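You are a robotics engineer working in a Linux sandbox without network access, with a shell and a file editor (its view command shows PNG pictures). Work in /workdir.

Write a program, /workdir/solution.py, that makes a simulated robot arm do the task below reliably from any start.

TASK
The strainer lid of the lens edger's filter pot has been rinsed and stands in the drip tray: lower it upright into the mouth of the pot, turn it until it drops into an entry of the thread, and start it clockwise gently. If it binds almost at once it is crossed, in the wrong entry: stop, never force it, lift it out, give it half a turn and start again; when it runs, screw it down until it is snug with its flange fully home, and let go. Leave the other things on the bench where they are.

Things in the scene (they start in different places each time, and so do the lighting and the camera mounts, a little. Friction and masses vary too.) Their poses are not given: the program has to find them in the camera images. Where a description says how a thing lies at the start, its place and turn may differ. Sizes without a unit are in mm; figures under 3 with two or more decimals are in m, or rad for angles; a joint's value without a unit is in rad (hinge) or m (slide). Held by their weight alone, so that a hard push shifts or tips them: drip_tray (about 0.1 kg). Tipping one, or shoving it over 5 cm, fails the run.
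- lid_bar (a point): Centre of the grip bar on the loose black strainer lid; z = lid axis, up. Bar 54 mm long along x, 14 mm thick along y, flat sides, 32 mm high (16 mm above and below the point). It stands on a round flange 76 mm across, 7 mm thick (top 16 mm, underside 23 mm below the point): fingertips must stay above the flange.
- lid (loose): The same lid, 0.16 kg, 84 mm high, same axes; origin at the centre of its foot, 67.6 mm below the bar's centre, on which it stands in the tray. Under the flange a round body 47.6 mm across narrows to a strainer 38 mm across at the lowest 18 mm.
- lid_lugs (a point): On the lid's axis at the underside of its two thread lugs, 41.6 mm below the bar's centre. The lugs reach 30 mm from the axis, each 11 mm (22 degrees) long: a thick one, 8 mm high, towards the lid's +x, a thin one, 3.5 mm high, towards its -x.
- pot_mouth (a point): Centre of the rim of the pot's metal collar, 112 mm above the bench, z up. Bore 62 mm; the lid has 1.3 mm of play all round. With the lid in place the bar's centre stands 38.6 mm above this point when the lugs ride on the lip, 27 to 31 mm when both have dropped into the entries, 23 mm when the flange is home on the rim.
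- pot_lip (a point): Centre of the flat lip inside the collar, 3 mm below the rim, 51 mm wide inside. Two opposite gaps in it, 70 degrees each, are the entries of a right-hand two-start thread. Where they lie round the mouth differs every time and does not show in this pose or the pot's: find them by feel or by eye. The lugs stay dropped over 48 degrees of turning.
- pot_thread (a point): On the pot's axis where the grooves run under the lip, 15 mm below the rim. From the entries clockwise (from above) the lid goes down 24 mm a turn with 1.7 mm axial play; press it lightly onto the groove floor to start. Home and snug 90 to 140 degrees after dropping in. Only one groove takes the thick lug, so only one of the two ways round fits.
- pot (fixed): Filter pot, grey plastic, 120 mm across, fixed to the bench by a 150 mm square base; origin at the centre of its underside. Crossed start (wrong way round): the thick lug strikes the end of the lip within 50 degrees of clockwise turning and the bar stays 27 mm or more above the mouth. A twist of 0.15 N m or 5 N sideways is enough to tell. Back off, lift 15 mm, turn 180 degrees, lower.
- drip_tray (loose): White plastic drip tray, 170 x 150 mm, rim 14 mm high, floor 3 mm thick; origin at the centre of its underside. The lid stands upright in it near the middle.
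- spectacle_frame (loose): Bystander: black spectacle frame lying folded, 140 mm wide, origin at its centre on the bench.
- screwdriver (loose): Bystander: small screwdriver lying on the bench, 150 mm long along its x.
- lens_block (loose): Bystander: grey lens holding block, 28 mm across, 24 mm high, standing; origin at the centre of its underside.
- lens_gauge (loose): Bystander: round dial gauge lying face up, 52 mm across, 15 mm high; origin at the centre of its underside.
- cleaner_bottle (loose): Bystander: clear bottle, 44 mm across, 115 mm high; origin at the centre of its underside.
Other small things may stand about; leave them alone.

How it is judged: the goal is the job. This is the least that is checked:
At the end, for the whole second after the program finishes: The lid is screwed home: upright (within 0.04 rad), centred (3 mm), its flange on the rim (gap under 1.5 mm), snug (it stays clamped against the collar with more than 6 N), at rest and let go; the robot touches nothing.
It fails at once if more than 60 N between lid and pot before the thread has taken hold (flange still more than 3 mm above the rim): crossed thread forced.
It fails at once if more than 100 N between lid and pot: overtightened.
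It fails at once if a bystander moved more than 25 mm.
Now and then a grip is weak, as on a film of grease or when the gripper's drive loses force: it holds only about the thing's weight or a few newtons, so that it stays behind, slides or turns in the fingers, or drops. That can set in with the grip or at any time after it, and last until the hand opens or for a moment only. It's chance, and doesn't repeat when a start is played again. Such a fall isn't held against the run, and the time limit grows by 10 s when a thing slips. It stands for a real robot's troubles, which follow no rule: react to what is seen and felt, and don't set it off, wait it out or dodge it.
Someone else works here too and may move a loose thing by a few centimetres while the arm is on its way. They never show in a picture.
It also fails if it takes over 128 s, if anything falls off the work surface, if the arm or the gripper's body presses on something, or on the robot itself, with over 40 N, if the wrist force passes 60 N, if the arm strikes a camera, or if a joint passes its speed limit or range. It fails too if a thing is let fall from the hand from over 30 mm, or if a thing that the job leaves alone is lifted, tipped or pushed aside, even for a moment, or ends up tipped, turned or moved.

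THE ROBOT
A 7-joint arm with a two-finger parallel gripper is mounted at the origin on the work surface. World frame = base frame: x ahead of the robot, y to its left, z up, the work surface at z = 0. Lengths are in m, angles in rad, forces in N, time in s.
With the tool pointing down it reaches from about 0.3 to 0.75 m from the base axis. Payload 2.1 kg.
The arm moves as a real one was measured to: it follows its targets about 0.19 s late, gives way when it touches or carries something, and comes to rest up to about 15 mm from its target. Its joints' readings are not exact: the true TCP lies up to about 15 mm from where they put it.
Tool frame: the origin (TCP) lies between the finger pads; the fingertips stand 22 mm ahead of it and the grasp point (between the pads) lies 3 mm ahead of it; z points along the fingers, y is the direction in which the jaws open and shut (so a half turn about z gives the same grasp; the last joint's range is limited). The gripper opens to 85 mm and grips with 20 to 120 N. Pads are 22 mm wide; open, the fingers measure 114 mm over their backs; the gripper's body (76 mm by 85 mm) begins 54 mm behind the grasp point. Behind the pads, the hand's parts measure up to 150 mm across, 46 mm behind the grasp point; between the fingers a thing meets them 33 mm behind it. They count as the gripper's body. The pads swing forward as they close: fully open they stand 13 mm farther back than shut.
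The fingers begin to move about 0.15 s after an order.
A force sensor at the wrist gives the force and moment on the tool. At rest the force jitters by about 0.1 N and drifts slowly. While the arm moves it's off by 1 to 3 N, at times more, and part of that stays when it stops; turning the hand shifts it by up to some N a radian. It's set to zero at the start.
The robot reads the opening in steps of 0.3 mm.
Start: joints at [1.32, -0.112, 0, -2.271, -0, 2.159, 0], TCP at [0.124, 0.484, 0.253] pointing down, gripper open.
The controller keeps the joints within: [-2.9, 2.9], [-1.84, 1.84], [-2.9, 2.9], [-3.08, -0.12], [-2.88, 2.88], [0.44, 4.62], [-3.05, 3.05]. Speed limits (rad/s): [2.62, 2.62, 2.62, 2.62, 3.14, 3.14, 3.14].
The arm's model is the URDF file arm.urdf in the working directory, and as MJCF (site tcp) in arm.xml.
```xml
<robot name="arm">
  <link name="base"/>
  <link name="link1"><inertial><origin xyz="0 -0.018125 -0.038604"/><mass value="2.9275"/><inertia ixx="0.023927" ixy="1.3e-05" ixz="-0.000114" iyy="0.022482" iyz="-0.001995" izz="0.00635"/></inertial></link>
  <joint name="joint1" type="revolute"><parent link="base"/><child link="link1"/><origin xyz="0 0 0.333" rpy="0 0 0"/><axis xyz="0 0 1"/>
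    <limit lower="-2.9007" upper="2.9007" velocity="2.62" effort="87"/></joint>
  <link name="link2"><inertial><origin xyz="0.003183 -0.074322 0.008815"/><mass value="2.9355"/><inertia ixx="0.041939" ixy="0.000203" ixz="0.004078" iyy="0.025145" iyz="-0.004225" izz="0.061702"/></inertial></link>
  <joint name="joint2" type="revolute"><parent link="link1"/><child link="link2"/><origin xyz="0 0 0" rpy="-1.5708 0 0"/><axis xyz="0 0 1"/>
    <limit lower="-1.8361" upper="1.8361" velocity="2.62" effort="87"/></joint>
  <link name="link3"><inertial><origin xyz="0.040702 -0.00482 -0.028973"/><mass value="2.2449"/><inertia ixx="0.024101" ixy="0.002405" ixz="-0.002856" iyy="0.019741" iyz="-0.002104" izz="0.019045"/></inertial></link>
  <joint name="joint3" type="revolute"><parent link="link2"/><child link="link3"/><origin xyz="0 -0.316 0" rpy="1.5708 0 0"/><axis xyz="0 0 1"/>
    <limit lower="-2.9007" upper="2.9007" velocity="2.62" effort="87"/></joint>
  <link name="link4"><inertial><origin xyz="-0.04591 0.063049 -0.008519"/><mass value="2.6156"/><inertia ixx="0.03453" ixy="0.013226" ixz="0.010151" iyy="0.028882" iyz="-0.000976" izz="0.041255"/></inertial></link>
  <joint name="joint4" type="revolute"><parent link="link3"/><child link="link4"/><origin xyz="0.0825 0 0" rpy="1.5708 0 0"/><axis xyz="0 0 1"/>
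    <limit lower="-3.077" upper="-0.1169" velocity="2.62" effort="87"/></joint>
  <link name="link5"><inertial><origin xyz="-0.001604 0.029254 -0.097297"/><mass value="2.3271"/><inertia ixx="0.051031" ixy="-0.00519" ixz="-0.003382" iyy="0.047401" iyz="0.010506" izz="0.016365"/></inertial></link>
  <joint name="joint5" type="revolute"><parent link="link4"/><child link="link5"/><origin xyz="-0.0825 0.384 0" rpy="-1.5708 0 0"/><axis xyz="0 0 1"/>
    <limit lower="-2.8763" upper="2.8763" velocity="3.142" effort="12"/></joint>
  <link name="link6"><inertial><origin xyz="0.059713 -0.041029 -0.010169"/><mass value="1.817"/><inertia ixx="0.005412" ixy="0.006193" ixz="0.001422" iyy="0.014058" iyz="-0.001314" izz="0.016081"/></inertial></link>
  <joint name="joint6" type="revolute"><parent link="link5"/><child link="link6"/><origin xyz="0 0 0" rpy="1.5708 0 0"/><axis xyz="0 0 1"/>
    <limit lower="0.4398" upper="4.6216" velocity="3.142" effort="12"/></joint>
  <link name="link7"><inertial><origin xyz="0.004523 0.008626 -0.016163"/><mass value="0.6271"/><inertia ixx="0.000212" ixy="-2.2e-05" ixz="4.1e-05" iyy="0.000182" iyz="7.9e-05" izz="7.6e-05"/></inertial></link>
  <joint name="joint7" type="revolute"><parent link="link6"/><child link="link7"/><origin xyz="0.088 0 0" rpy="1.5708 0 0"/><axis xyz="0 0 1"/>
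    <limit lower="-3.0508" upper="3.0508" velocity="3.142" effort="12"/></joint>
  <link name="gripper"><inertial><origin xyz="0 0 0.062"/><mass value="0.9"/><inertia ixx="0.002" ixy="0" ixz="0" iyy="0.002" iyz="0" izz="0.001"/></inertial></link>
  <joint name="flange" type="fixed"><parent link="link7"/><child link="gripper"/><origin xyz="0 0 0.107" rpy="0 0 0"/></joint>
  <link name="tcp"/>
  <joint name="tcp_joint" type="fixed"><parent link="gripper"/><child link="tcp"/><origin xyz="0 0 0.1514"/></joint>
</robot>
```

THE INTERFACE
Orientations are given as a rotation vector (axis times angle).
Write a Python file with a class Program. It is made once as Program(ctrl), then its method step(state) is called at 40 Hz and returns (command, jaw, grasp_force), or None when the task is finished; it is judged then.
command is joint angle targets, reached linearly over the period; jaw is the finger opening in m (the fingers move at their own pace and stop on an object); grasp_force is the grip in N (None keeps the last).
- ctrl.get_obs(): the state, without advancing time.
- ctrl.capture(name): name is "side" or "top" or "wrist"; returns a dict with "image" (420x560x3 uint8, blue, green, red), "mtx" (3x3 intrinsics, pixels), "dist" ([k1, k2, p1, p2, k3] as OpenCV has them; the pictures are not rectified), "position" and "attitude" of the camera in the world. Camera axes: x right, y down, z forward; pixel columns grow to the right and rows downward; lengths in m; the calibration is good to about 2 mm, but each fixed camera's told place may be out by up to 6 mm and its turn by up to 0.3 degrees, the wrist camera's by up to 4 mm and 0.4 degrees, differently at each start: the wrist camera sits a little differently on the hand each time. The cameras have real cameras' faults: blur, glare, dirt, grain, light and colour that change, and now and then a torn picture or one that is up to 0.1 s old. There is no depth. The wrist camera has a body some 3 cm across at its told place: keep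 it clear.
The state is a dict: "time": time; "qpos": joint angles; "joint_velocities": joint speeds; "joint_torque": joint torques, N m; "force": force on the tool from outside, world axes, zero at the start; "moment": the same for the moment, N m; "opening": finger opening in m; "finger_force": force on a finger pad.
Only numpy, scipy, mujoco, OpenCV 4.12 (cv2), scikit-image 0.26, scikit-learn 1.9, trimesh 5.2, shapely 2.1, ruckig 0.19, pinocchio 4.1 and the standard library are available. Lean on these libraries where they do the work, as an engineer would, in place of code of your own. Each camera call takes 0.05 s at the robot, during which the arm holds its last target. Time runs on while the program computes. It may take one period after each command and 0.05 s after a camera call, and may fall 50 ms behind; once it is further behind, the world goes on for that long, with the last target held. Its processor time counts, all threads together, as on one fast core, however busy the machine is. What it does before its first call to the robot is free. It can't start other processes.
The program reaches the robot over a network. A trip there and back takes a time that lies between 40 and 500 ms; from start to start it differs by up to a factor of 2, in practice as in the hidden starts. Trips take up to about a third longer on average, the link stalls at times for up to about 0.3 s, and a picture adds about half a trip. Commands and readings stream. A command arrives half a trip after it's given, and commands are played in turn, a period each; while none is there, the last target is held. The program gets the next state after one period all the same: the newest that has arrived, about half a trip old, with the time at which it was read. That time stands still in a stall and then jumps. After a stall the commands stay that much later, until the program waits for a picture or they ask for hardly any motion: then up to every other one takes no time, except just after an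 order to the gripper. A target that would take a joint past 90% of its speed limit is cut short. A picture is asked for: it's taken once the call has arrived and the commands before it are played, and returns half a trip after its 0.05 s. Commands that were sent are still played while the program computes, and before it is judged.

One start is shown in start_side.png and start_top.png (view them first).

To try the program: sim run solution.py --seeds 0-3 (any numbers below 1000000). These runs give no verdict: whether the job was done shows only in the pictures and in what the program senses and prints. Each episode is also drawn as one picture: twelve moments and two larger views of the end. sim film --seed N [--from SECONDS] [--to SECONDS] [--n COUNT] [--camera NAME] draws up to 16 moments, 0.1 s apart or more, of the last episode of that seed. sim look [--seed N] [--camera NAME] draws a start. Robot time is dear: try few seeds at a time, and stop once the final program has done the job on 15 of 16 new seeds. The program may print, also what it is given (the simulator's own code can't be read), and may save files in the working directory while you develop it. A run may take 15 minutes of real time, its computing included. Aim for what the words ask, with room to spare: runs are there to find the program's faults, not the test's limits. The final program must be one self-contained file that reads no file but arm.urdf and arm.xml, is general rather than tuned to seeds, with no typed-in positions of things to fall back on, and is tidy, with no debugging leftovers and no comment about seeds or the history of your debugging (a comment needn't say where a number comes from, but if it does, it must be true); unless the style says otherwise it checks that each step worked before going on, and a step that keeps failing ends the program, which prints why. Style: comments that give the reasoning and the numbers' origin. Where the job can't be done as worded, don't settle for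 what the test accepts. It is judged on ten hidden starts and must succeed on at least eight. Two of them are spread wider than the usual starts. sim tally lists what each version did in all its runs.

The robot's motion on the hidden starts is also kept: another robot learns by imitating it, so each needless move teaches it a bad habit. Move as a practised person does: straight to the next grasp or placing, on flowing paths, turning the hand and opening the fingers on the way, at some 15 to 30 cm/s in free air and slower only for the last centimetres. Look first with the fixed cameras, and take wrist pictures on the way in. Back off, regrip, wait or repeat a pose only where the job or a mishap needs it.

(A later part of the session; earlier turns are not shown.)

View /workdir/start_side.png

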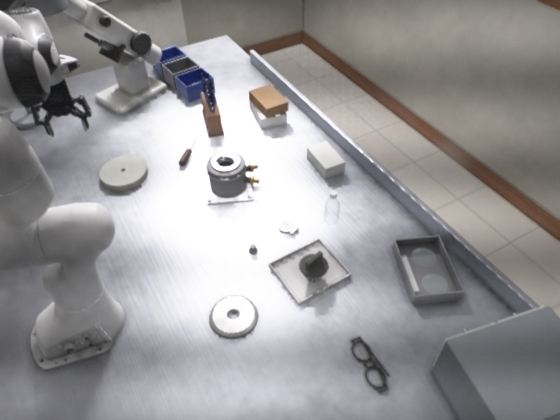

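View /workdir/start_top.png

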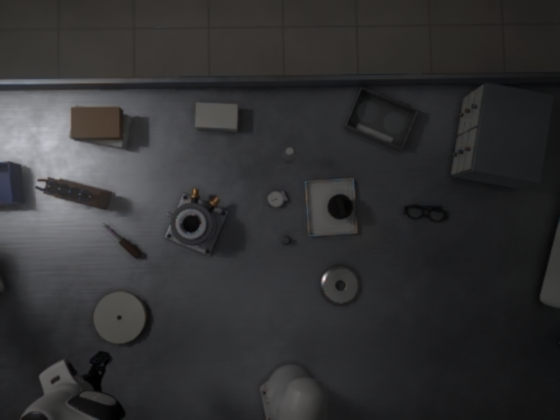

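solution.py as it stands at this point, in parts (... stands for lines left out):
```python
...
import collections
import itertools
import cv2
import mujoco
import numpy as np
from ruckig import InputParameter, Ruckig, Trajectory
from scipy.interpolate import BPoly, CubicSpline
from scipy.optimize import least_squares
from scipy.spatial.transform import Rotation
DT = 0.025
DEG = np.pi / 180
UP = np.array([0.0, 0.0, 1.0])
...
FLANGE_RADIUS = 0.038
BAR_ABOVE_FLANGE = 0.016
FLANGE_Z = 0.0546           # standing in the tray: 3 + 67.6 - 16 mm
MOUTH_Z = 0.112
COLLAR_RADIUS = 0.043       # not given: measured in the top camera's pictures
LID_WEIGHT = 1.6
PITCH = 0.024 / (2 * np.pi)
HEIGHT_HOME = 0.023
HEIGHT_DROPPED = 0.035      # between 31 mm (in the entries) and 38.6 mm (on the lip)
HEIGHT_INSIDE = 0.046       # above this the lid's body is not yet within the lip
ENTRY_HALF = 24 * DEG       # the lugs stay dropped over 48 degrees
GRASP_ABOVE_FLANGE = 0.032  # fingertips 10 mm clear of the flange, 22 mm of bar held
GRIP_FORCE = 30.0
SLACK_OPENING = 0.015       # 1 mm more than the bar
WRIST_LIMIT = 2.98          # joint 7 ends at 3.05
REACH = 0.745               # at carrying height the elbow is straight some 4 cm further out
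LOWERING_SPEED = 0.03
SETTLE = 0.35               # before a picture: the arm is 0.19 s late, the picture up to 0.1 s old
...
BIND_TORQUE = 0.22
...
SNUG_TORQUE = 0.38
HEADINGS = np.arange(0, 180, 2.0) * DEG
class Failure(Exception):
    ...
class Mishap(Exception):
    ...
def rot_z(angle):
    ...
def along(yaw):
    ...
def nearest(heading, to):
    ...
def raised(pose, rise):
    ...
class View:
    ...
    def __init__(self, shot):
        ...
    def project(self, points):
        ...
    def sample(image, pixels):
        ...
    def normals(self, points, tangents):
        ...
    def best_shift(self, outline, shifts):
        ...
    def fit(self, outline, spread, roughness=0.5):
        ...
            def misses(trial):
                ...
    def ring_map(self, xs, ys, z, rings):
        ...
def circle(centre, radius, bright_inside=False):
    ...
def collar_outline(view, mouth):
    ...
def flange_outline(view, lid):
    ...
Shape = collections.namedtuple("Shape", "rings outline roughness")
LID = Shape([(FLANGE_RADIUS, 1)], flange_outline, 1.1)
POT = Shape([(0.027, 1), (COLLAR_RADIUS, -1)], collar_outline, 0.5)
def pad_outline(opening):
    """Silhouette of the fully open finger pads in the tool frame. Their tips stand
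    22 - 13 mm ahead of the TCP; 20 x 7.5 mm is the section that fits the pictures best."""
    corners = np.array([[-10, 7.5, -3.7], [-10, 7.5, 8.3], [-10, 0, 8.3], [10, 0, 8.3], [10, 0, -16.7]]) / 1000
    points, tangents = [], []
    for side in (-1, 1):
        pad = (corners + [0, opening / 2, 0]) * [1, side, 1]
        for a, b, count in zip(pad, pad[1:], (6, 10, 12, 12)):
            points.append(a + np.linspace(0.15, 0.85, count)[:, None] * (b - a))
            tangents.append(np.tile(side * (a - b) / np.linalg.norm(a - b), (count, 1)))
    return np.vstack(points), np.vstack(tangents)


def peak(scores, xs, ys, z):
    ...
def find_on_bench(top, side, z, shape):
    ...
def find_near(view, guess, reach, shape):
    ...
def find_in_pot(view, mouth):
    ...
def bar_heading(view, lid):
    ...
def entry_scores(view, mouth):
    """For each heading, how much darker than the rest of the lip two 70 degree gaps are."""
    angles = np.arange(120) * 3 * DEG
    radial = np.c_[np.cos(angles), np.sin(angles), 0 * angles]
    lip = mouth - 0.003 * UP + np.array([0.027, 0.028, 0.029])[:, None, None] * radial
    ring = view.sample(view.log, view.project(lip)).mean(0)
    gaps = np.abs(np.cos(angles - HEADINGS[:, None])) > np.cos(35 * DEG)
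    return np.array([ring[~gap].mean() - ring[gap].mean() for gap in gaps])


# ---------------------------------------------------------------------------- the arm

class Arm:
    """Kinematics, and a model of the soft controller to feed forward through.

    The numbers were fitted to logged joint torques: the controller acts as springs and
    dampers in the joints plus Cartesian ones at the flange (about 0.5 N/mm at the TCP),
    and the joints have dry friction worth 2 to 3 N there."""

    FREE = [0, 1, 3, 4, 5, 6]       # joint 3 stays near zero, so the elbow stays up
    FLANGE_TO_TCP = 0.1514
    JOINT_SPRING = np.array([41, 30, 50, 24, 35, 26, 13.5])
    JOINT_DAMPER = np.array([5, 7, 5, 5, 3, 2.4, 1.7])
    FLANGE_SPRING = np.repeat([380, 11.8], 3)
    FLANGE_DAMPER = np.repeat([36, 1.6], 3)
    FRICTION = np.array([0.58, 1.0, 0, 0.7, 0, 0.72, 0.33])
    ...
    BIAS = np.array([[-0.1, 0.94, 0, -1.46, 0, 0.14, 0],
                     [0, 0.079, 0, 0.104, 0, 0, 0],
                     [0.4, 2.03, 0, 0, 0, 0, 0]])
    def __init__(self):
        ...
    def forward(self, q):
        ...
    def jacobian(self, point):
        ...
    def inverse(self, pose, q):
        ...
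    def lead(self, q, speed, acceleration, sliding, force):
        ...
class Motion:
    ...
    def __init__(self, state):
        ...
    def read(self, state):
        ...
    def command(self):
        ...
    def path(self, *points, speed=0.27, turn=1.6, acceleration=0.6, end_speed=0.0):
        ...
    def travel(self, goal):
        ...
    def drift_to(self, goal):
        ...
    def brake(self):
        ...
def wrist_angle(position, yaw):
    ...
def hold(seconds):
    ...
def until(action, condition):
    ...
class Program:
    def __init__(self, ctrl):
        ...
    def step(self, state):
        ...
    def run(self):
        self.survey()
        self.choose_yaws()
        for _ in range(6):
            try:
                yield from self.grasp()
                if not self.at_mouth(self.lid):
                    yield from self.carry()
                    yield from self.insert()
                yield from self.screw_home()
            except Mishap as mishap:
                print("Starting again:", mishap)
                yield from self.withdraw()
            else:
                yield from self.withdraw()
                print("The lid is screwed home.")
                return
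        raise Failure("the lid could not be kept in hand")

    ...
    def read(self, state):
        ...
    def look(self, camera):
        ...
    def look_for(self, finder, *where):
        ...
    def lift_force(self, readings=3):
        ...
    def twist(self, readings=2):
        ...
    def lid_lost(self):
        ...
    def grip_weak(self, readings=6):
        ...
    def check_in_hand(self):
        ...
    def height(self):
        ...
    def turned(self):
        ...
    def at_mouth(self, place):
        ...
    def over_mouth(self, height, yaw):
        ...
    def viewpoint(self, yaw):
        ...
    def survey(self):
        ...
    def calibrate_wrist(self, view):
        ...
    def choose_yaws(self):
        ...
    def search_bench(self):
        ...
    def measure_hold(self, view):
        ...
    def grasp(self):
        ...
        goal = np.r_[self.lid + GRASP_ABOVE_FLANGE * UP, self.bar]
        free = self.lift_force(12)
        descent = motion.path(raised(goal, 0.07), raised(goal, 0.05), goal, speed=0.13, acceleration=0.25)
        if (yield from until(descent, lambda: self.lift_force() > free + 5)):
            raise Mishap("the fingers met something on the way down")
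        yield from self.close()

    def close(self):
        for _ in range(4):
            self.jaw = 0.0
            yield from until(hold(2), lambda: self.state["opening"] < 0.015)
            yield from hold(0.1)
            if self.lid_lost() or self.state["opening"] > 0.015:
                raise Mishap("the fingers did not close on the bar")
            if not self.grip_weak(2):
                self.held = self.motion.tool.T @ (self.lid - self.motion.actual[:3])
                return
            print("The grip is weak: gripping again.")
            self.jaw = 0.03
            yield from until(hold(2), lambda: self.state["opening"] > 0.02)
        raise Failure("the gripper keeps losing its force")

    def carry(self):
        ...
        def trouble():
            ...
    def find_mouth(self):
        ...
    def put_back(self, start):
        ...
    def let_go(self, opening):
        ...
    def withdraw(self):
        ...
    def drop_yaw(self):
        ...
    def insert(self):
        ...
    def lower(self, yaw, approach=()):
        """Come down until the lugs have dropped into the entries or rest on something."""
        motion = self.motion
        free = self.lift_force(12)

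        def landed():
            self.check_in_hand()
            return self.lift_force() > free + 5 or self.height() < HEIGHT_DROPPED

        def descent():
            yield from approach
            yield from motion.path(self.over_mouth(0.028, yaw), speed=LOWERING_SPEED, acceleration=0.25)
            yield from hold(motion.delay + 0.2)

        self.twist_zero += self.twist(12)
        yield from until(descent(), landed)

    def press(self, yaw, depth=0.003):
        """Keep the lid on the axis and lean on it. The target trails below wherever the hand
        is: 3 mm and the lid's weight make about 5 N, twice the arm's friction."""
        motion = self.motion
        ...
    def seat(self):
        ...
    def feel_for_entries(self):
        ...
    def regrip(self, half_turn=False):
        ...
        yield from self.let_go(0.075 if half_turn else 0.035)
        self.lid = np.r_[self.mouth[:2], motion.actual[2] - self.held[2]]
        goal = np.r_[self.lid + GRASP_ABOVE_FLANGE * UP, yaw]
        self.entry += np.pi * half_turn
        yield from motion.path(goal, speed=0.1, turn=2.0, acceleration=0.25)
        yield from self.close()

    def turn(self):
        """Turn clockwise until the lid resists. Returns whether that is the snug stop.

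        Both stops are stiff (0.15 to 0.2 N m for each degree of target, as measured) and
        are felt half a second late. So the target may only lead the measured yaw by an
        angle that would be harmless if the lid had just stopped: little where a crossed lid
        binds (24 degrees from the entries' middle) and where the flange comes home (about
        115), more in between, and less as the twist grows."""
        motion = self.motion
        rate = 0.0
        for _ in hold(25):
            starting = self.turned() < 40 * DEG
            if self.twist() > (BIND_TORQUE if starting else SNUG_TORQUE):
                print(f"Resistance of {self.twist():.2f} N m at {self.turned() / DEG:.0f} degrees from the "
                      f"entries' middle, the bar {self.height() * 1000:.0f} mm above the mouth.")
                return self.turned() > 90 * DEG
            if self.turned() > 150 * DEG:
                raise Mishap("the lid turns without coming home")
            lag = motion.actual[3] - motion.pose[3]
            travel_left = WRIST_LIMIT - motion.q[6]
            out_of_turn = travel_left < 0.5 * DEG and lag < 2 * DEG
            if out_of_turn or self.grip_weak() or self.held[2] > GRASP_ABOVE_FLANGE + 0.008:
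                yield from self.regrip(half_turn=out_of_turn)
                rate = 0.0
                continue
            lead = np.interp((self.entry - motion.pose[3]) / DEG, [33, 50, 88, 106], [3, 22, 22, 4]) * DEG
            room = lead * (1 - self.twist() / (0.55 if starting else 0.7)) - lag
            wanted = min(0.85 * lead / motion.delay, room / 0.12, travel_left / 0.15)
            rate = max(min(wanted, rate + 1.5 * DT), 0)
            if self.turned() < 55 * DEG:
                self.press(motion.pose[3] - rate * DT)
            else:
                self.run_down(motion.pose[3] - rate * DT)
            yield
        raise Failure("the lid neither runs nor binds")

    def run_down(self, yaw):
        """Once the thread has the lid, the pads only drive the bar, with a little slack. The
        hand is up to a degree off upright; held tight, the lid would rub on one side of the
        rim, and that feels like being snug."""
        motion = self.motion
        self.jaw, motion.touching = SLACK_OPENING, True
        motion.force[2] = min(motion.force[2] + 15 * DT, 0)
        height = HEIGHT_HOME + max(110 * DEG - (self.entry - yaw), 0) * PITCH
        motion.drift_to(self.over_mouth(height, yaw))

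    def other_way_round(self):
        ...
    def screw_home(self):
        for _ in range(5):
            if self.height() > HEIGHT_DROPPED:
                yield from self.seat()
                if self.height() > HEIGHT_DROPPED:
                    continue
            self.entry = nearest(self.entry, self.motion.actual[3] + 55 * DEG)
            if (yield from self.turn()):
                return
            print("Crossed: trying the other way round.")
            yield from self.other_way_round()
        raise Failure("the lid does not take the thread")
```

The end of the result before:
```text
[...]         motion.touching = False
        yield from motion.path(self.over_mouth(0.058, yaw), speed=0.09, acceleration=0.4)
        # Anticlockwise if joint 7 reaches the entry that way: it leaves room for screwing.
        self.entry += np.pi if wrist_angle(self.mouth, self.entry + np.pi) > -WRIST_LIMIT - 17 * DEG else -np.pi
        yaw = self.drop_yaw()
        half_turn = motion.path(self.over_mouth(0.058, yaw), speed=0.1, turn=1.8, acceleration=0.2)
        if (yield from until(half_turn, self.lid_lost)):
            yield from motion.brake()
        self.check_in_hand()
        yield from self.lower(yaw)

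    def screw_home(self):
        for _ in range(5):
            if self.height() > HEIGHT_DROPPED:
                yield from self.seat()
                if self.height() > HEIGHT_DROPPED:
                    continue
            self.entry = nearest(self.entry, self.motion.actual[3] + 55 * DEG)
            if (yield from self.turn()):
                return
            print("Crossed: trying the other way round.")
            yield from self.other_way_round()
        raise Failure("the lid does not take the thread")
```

```bash
cd /workdir; cat > dev/drag.py <<'E'
import pickle,glob,numpy as np
out=[]
for f in sorted(glob.glob('data/r_*'))[8:]:
    log,_=pickle.load(open(f,'rb')); M=np.array([l[0]['moment'][2] for l in log]); y=np.degrees([l[2][3] for l in log]); ff=np.array([l[0]['finger_force'] for l in log])
    r=-np.diff(y)/.025; slow=np.convolve((r>0.5)&(r<8)&(ff[1:]>20),np.ones(40),'valid')>30
    i=0
    while i<len(slow):
        if slow[i]:
            j=i
            while j<len(slow) and slow[j]: j+=1
            if j-i>60 and y[i]-y[min(j+90,len(y)-1)]>40 : out.append(round(float((M[i:j+55]-np.median(M[i-30:i])).max()),2))
            i=j
        i+=1
print(sorted(out))
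E
python dev/drag.py
python - <<'E'
s=open('/workdir/solution.py').read()
def R(a,b):
    global s
    assert s.count(a)==1,a
    s=s.replace(a,b)
R("Their tips stand\n    22 - 13 mm ahead of the TCP; 20 x 7.5 mm is the section that fits the pictures best.","Their tips stand about\n    22 - 13 mm ahead of the TCP; 20 x 7.5 mm is the section that fits the pictures best.")
R('''    The numbers were fitted to logged joint torques: the controller acts as springs and
    dampers in the joints plus Cartesian ones at the flange (about 0.5 N/mm at the TCP),
    and the joints have dry friction worth 2 to 3 N there."""''','''    The controller acts as springs and dampers in the joints plus Cartesian ones at the
    flange (about 0.5 N/mm at the TCP), and the joints have dry friction worth 2 to 3 N
    there. The numbers are rounded from fits to logged joint torques; those of joints 3
    and 5, which hardly move, are estimates."""''')
R("hand is up to a degree off upright; held","hand is never quite upright; held")
R('''                print(f"Resistance of {self.twist():.2f} N m at {self.turned() / DEG:.0f} degrees from the "
                      f"entries' middle, the bar {self.height() * 1000:.0f} mm above the mouth.")
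''','''                print(f"The lid resists with {self.twist():.2f} N m after {self.turned() / DEG:.0f} degrees.")
''')
R("    def turn(self):","    def turn(self, bind_torque):")
R("(BIND_TORQUE if starting else SNUG_TORQUE)","(bind_torque if starting else SNUG_TORQUE)")
R('''        for _ in range(5):
            if self.height() > HEIGHT_DROPPED:''','''        binds = 0
        for _ in range(6):
            if self.height() > HEIGHT_DROPPED:''')
R('''            if (yield from self.turn()):
                return
''','''            # If it has bound both ways round, one of the two was only stiff going.
            if (yield from self.turn(BIND_TORQUE * (1 if binds < 2 else 1.4))):
                return
            binds += 1
''')
open('/workdir/solution.py','w').write(s)
E
sed -n 313,630p solution.py
```

```text
[-0.29, -0.16, 0.01, 0.01, 0.01, 0.01, 0.01, 0.01, 0.02, 0.02, 0.02, 0.02, 0.02, 0.02, 0.02, 0.02, 0.02, 0.02, 0.02, 0.02, 0.03, 0.04, 0.06, 0.06, 0.06, 0.09, 0.1]
        at the TCP. `sliding` says which way each joint is to run, from -1 to 1."""
        position, rotation = self.forward(q)
        tcp, flange = self.jacobian(position), self.jacobian(position - self.FLANGE_TO_TCP * rotation[:, 2])
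        self.data.qvel[:] = 0
        mujoco.mj_forward(self.model, self.data)
        torque = np.zeros(7)
        mujoco.mj_mulM(self.model, self.data, torque, acceleration)
        torque += self.BIAS[0] + self.BIAS[1] * self.data.qfrc_bias + self.BIAS[2] * q
        torque += self.JOINT_DAMPER * speed + flange.T @ (self.FLANGE_DAMPER * (flange @ speed))
        torque += self.FRICTION * sliding + tcp[:3].T @ force
        return np.linalg.solve(np.diag(self.JOINT_SPRING) + flange.T * self.FLANGE_SPRING @ flange, torque)


class Motion:
    """Carries the wanted pose and turns it into joint targets, one per period."""

    def __init__(self, state):
        self.arm = Arm()
        self.read(state)
        self.pose = self.actual.copy()
        self.last_poses = collections.deque([self.pose.copy()] * 2, 2)
        self.q = self.arm.inverse(self.pose, self.measured_q)
        self.history = collections.deque([self.q] * 48, 48)
        self.speed, self.acceleration, self.sliding = np.zeros((3, 7))
        self.force = np.zeros(3)    # to be exerted by the hand
        self.touching = False       # the lid rests in the pot: give way, don't correct
        self.delay = 0.5            # from a command until its effect is read
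        self.fade_in = 0.0
        self.path_speed = 0.0

    def read(self, state):
        q = self.measured_q = np.array(state["qpos"])
        position, self.tool = self.arm.forward(q)
        yaw = np.arctan2(self.tool[1, 0], self.tool[0, 0])
        turns = np.round((q[0] + q[2] - q[6] - yaw) / (2 * np.pi))
        self.actual = np.r_[position, yaw + 2 * np.pi * turns]

    def command(self):
        # Joint 3 sticks a few mrad from zero; the others make up for where it is.
        q = self.q.copy()
        q[2] += 0.1 * (np.clip(self.measured_q[2], -0.02, 0.02) - q[2])
        within_reach = min(1, (REACH + 0.03) / np.hypot(*self.pose[:2]))
        q = self.arm.inverse(self.pose * [within_reach, within_reach, 1, 1], q)
        moved, self.q = q - self.q, q
        self.history.appendleft(q)
        self.last_poses.append(self.pose.copy())
        # The differences are smoothed over two periods or so, to keep the targets smooth.
        change = 0.5 * (moved / DT - self.speed)
        self.speed += change
        self.acceleration += 0.5 * (np.clip(change / DT, -4, 4) - self.acceleration)
        # Friction is taken to reverse over 2 mrad. A joint that should be standing still
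        # gets its friction's worth towards where it belongs, which cannot overshoot.
        still = np.ptp(np.array(self.history)[:round(self.delay / DT) + 2], axis=0) < 0.004
        drive = moved + 8 * DT * (q - self.measured_q) * still * (not self.touching)
        self.sliding += (np.sign(drive) - self.sliding) * (1 - np.exp(-np.abs(drive) / 0.002))
        if self.touching:
            self.sliding[:6] *= 0.7
        self.fade_in = min(self.fade_in + DT / 0.4, 1.0)
        return q + self.fade_in * self.arm.lead(q, self.speed, self.acceleration, self.sliding, self.force)

    def path(self, *points, speed=0.27, turn=1.6, acceleration=0.6, end_speed=0.0):
        """Follow the Bezier curve with the given control poses, jerk-limited. `turn` is
        the top yaw rate. With an end speed the next path carries straight on."""
        curve = BPoly(np.array([self.pose, *points])[:, None], [0, 1])
        poses = curve(np.linspace(0, 1, 60))
        steps = np.diff(poses, axis=0) * [1, 1, 1, speed / turn]
        distance = np.r_[0, np.cumsum(np.linalg.norm(steps, axis=1) + 1e-9)]
        timing, trajectory = InputParameter(1), Trajectory(1)
        timing.current_velocity, timing.target_velocity = [self.path_speed], [end_speed]
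        timing.target_position, timing.max_velocity = [distance[-1]], [speed]
        timing.max_acceleration, timing.max_jerk = [acceleration], [5 * acceleration]
        Ruckig(1).calculate(timing, trajectory)
        pose_at = CubicSpline(distance, poses)
        self.path_speed = 0.0
        for time in np.linspace(0, trajectory.duration, int(trajectory.duration / DT) + 2)[1:]:
            self.pose = pose_at(trajectory.at_time(time)[0][0])
            yield
        self.path_speed = end_speed

    def travel(self, goal):
        """With the empty hand: keep up until over the goal, and swing round the robot's base
        where the straight way would pass close to it."""
        top = max(self.pose[2], goal[2])
        middle, over = (self.pose + goal) / 2, goal.copy()
        clearance = min(0.42, np.hypot(*self.pose[:2]), np.hypot(*goal[:2]))
        middle[:2] *= max(1, clearance / np.hypot(*middle[:2]))
        middle[2] = over[2] = top
        yield from self.path(middle, over, goal)

    def drift_to(self, goal):
        """One period's step: take the goal's yaw and ease towards its place at up to 2 cm/s."""
        step = np.clip(0.15 * (goal - self.pose)[:3], -0.02 * DT, 0.02 * DT)
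        self.pose = np.r_[self.pose[:3] + step, goal[3]]

    def brake(self):
        """Run out an abandoned path in 0.3 s."""
        step = self.last_poses[1] - self.last_poses[0]
        for share in np.linspace(1, 0, 12):
            self.pose = self.pose + share * step
            yield


def wrist_angle(position, yaw):
    """Joint 7 for a yaw: with the hand down, joint 1 faces the TCP and 7 does the rest."""
    return np.arctan2(position[1], position[0]) - yaw


def hold(seconds):
    for _ in range(round(seconds / DT)):
        yield


def until(action, condition):
    """Play an action, but break it off and return True once the condition holds."""
    for _ in action:
        yield
        if condition():
            return True
    return False


# ---------------------------------------------------------------------------- the job

class Program:
    def __init__(self, ctrl):
        self.ctrl = ctrl
        self.state = ctrl.get_obs()
        self.motion = Motion(self.state)
        self.lookout = self.motion.pose.copy()  # from here the arm hides nothing from the cameras
        self.jaw = 0.085
        self.recent = collections.deque([np.zeros(3)] * 12, 12)
        self.mount = np.zeros(3)        # the wrist camera's true less its told place, tool frame
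        self.lid = self.bar = None      # where the lid was last seen, and its heading
        self.mouth = None
        self.entry = None               # yaw that puts the lugs in the middle of the entries
        self.entry_votes = None         # the top camera's opinion on the entries
        self.look_yaw = None            # the hand's yaw while it looks at the mouth
        self.held = None                # the lid in the tool frame
        self.twist_zero = 0.0
        self.job = self.run()

    def step(self, state):
        self.read(state)
        self.recent.append([state["force"][2], state["moment"][2], state["finger_force"]])
        try:
            next(self.job)
        except StopIteration:
            return None
        except Failure as reason:
            print("Stopped:", reason)
            return None
        return self.motion.command(), self.jaw, GRIP_FORCE

    def run(self):
        self.survey()
        self.choose_yaws()
        for _ in range(6):
            try:
                yield from self.grasp()
                if not self.at_mouth(self.lid):
                    yield from self.carry()
                    yield from self.insert()
                yield from self.screw_home()
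            except Mishap as mishap:
                print("Starting again:", mishap)
                yield from self.withdraw()
            else:
                yield from self.withdraw()
                print("The lid is screwed home.")
                return
        raise Failure("the lid could not be kept in hand")

    # -- senses

    def read(self, state):
        self.state = state
        self.motion.read(state)

    def look(self, camera):
        view = View(self.ctrl.capture(camera))
        self.read(self.ctrl.get_obs())
        if camera == "wrist":
            view.position += self.motion.tool @ self.mount
        return view

    def look_for(self, finder, *where):
        """Find a thing from the wrist; a bad picture is taken again."""
        for _ in range(2):
            view = self.look("wrist")
            place, sure = finder(view, *where)
            if sure:
                break
        return view, place, sure

    def lift_force(self, readings=3):
        return np.median(np.array(self.recent)[-readings:, 0])

    def twist(self, readings=2):
        """The lid's resistance to turning clockwise."""
        return np.median(np.array(self.recent)[-readings:, 1]) - self.twist_zero

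    def lid_lost(self):
        return self.state["opening"] < 0.011     # the bar is 14 mm thick

    def grip_weak(self, readings=6):
        """A sound grip reads a little over the force ordered, and the bar cannot pry it open."""
        feeble = self.jaw == 0 and np.array(self.recent)[-readings:, 2].max() < 0.8 * GRIP_FORCE
        return feeble or self.state["opening"] > SLACK_OPENING + 0.0015

    def check_in_hand(self):
        if self.lid_lost():
            raise Mishap("the lid slipped out of the fingers")

    def height(self):
        return self.motion.actual[2] - self.held[2] + BAR_ABOVE_FLANGE - self.mouth[2]

    def turned(self):
        return self.entry - self.motion.actual[3]

    def at_mouth(self, place):
        return np.linalg.norm(place[:2] - self.mouth[:2]) < 0.035

    def over_mouth(self, height, yaw):
        """The hand's pose that puts the held lid on the pot's axis."""
        rise = height - BAR_ABOVE_FLANGE + self.held[2]
        return np.r_[self.mouth + rise * UP - self.held[0] * along(yaw), yaw]

    def viewpoint(self, yaw):
        """Beside the mouth, so that the held lid does not hide it from the wrist camera,
        with the lid's foot 38 mm above the rim."""
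        return np.r_[self.mouth + 0.065 * along(yaw) + 0.122 * UP, yaw]

    # -- looking round

    def survey(self):
        began = self.state["time"]
        top, side, wrist = (self.look(camera) for camera in ("top", "side", "wrist"))
        # A picture takes one and a half trips and 0.05 s; the arm adds 0.19 s to a trip.
        trip = ((self.state["time"] - began) / 3 - 0.05) / 1.5
        self.motion.delay = min(trip + 0.19, 0.9)
        self.calibrate_wrist(wrist)
        for _ in range(4):
            self.lid = find_on_bench(top, side, FLANGE_Z, LID)
            self.mouth = find_on_bench(top, side, MOUTH_Z, POT)
            if self.lid is not None and self.mouth is not None:
                break
            top, side = self.look("top"), self.look("side")
        else:
            raise Failure("the fixed cameras do not show both the lid and the pot")
        self.bar = bar_heading(top, self.lid)
        self.entry_votes = 0.5 * entry_scores(top, self.mouth)
        self.entry = HEADINGS[self.entry_votes.argmax()]

    def calibrate_wrist(self, view):
        """The camera's told place is out by more than the lid's play. The pads are where
        the lid will be, so their shift in the picture is the correction that matters."""
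        tool = self.motion.tool
        points, tangents = pad_outline(self.state["opening"])
        points, tangents = self.motion.actual[:3] + points @ tool.T, tangents @ tool.T
        shifts = np.mgrid[-6:7, -6:7, -6:7:3].reshape(3, -1).T / 1000 @ tool.T
        for _ in range(3):
            coarse = view.best_shift((points, tangents), shifts)
            fine, share = view.fit((points + coarse, tangents), 0.01)
            if share > 0.7 and np.linalg.norm(coarse + fine) < 0.009:
                self.mount = -tool.T @ (coarse + fine)
                return
            view = self.look("wrist")
        print("The pads are not clear in the picture: using the wrist camera's told place.")

    def choose_yaws(self):
        """Choose among the half turns that give the same grasp and the same start, and the
        yaw for the look at the mouth: least turning and least detour (10 cm count as 1 rad),
        within reach, and with room for joint 7 to try the thread."""
        half_turns = np.pi * np.arange(-3, 4)
        options = []
        for bar, entry, aside in itertools.product(self.bar + half_turns, self.entry + half_turns,
                                                   np.arange(-120, 121, 15) * DEG):
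            viewpoint = self.viewpoint(entry + aside)
            grasp, start = wrist_angle(self.lid, bar), wrist_angle(self.mouth, entry)
            look = start - aside
            if max(abs(grasp), abs(look)) < 2.7 and -2.7 < start < 2.0:
                turning = abs(grasp - self.motion.q[6]) + abs(look - grasp) + 1.3 * abs(aside)
                way = np.linalg.norm((viewpoint[:3] - self.lid)[:2])
                overreach = max(np.linalg.norm(viewpoint[:2]) - REACH, 0)
                options.append((turning + 10 * way + 1000 * overreach, bar, entry, entry + aside))
        _, self.bar, self.entry, self.look_yaw = min(options)

    def search_bench(self):
        """The lid is not where it was: clear the view and ask the fixed cameras."""
        yield from self.motion.travel(self.lookout)
        yield from hold(SETTLE)
        for _ in range(3):
            top, side = self.look("top"), self.look("side")
            for z in (FLANGE_Z, MOUTH_Z + 0.015):
                self.lid = find_on_bench(top, side, z, LID)
                if self.lid is not None:
                    self.bar = bar_heading(top, self.lid)
                    self.choose_yaws()
                    return
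        raise Failure("the lid is nowhere to be seen standing upright")

    def measure_hold(self, view):
        """Find the lid in the hand: the fingers centre it across the bar, but it may have
        slid down or along it."""
        tool, tcp = self.motion.tool, self.motion.actual[:3]
        expected = tcp + tool @ (self.held * [1, 0, 1])
        shifts = np.mgrid[-8:9, 0:1, -6:22].reshape(3, -1).T / 1000 @ tool.T
        points, tangents = flange_outline(view, expected)
        # The fingers hide the side away from the camera.
        clear = (points - expected) @ tool[:, 0] < 0.012
        coarse = view.best_shift((points[clear], tangents[clear]), shifts)
        fine, share = view.fit((points[clear] + coarse, tangents[clear]), 0.01, LID.roughness)
        if share > 0.65:
            # Up to 4 mm is no slip but the error of two equally good measurements.
            slip = tool.T @ (coarse + fine)
            self.held = self.held * [1, 0, 1] + slip * (1 if np.linalg.norm(slip) > 0.004 else 0.5)

    # -- fetching the lid
```

```bash
cd /workdir; python - <<'E'
s=open('/workdir/solution.py').read()
def R(a,b):
    global s
    assert s.count(a)==1,a
    s=s.replace(a,b)
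R('''    def close(self):
''','''    def close(self):
        self.zero_twist()
''')
R("        self.twist_zero += self.twist(12)\n","        self.zero_twist()\n")
R('''    def lid_lost(self):''','''    def zero_twist(self):
        """The sensor's offset shifts as the hand turns; call this while nothing resists."""
        self.twist_zero += self.twist(12)

    def lid_lost(self):''')
open('/workdir/solution.py','w').write(s)
E
sim run solution.py --seeds 2000-2007 | sed 's/(forces smoothed.*limit)//' | grep -v printed:
```

```text
seed 2000: ran (25.97 s, 0.15 s of it while the program computed)
  peaks : {'wrist_N': 6.5, 'joint_speed': 0.39}
    The lid resists with 0.39 N m after 118 degrees.
    The lid is screwed home.
seed 2001: ran (27.62 s, 0.17 s of it while the program computed)
  peaks : {'wrist_N': 3.52, 'joint_speed': 0.35}
    The lid resists with 0.47 N m after 119 degrees.
    The lid is screwed home.
seed 2002: ran (45.84 s, 0.21 s of it while the program computed)
  peaks : {'wrist_N': 5.6, 'joint_speed': 0.66}
    The lid resists with 0.23 N m after 26 degrees.
    Crossed: trying the other way round.
    The lid resists with 0.38 N m after 120 degrees.
    The lid is screwed home.
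seed 2003: ran (26.91 s, 0.18 s of it while the program computed)
  peaks : {'wrist_N': 4.36, 'joint_speed': 0.33}
    The lid resists with 0.39 N m after 119 degrees.
    The lid is screwed home.
seed 2004: ran (31.71 s, 0.16 s of it while the program computed)
  peaks : {'wrist_N': 3.8, 'joint_speed': 0.66}
    The grip is weak: gripping again.
    The lid resists with 0.38 N m after 119 degrees.
    The lid is screwed home.
seed 2005: ran (33.18 s, 0.14 s of it while the program computed)
  peaks : {'wrist_N': 3.56, 'joint_speed': 0.66}
    The lid resists with 0.39 N m after 118 degrees.
    The lid is screwed home.
seed 2006: ran (44.48 s, 0.19 s of it while the program computed)
  peaks : {'wrist_N': 7.26, 'joint_speed': 0.59}
    Starting again: the grip gave way
    The lid resists with 0.23 N m after 25 degrees.
    Crossed: trying the other way round.
    The lid resists with 0.38 N m after 118 degrees.
    The lid is screwed home.
seed 2007: ran (38.76 s, 0.15 s of it while the program computed)
  peaks : {'wrist_N': 3.14, 'joint_speed': 0.66}
    The lid resists with 0.24 N m after 26 degrees.
    Crossed: trying the other way round.
    The lid resists with 0.38 N m after 119 degrees.
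    The lid is screwed home.
seed 2000 drawn, picture: /workdir/pics/film_87_2000.png
seed 2001 drawn, picture: /workdir/pics/film_87_2001.png
seed 2002 drawn, picture: /workdir/pics/film_87_2002.png
seed 2003 drawn, picture: /workdir/pics/film_87_2003.png
seed 2004 drawn, picture: /workdir/pics/film_87_2004.png
seed 2005 drawn, picture: /workdir/pics/film_87_2005.png
seed 2006 drawn, picture: /workdir/pics/film_87_2006.png
seed 2007 drawn, picture: /workdir/pics/film_87_2007.png
8 run
```

```bash
cd /workdir; sim run solution.py --seeds 2008-2015 | sed 's/(forces smoothed.*limit)//' | grep -v "printed:\|drawn"
python - <<'E'
import cv2,glob,numpy as np
fs=sorted(glob.glob('/workdir/pics/film_*_20[01]?.png'),key=lambda f:f[-8:])
W=[];T=[]
for f in fs:
    im=cv2.imread(f); w=cv2.resize(im[775:1005,170:400],(460,460),interpolation=cv2.INTER_CUBIC); cv2.putText(w,f[-8:-4],(5,20),0,.7,(0,255,255),2); W.append(w)
cv2.imwrite('/workdir/pics/z.png',np.vstack([np.hstack(W[i:i+4]) for i in range(0,16,4)]))
E
```

View /workdir/pics/z.png

View /workdir/pics/film_87_2002.png

```text
seed 2008: ran (25.92 s, 0.16 s of it while the program computed)
  peaks : {'wrist_N': 5.78, 'joint_speed': 0.35}
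    The lid resists with 0.38 N m after 118 degrees.
    The lid is screwed home.
seed 2009: ran (27.13 s, 0.17 s of it while the program computed)
  peaks : {'wrist_N': 5.74, 'joint_speed': 0.28}
    The lid resists with 0.38 N m after 120 degrees.
    The lid is screwed home.
seed 2010: ran (37.27 s, 0.13 s of it while the program computed)
  peaks : {'wrist_N': 3.86, 'joint_speed': 0.59}
    The lid resists with 0.22 N m after 26 degrees.
    Crossed: trying the other way round.
    The lid resists with 0.39 N m after 119 degrees.
    The lid is screwed home.
seed 2011: ran (36.8 s, 0.14 s of it while the program computed)
  peaks : {'wrist_N': 8.44, 'joint_speed': 0.66}
    The lid resists with 0.23 N m after 24 degrees.
    Crossed: trying the other way round.
    The lid resists with 0.38 N m after 117 degrees.
    The lid is screwed home.
seed 2012: ran (43.83 s, 0.16 s of it while the program computed)
  peaks : {'wrist_N': 14.65, 'joint_speed': 0.66}
    Starting again: the grip gave way
    The lid resists with 0.39 N m after 121 degrees.
    The lid is screwed home.
seed 2013: ran (34.43 s, 0.14 s of it while the program computed)
  peaks : {'wrist_N': 5.27, 'joint_speed': 0.59}
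    The lid resists with 0.23 N m after 25 degrees.
    Crossed: trying the other way round.
    The lid resists with 0.39 N m after 119 degrees.
    The lid is screwed home.
seed 2014: ran (26.83 s, 0.17 s of it while the program computed)
  peaks : {'wrist_N': 4.08, 'joint_speed': 0.27}
    The lid resists with 0.39 N m after 121 degrees.
    The lid is screwed home.
seed 2015: ran (28.57 s, 0.19 s of it while the program computed)
  peaks : {'wrist_N': 4.63, 'joint_speed': 0.31}
    The lid resists with 0.40 N m after 119 degrees.
    The lid is screwed home.
8 run
```

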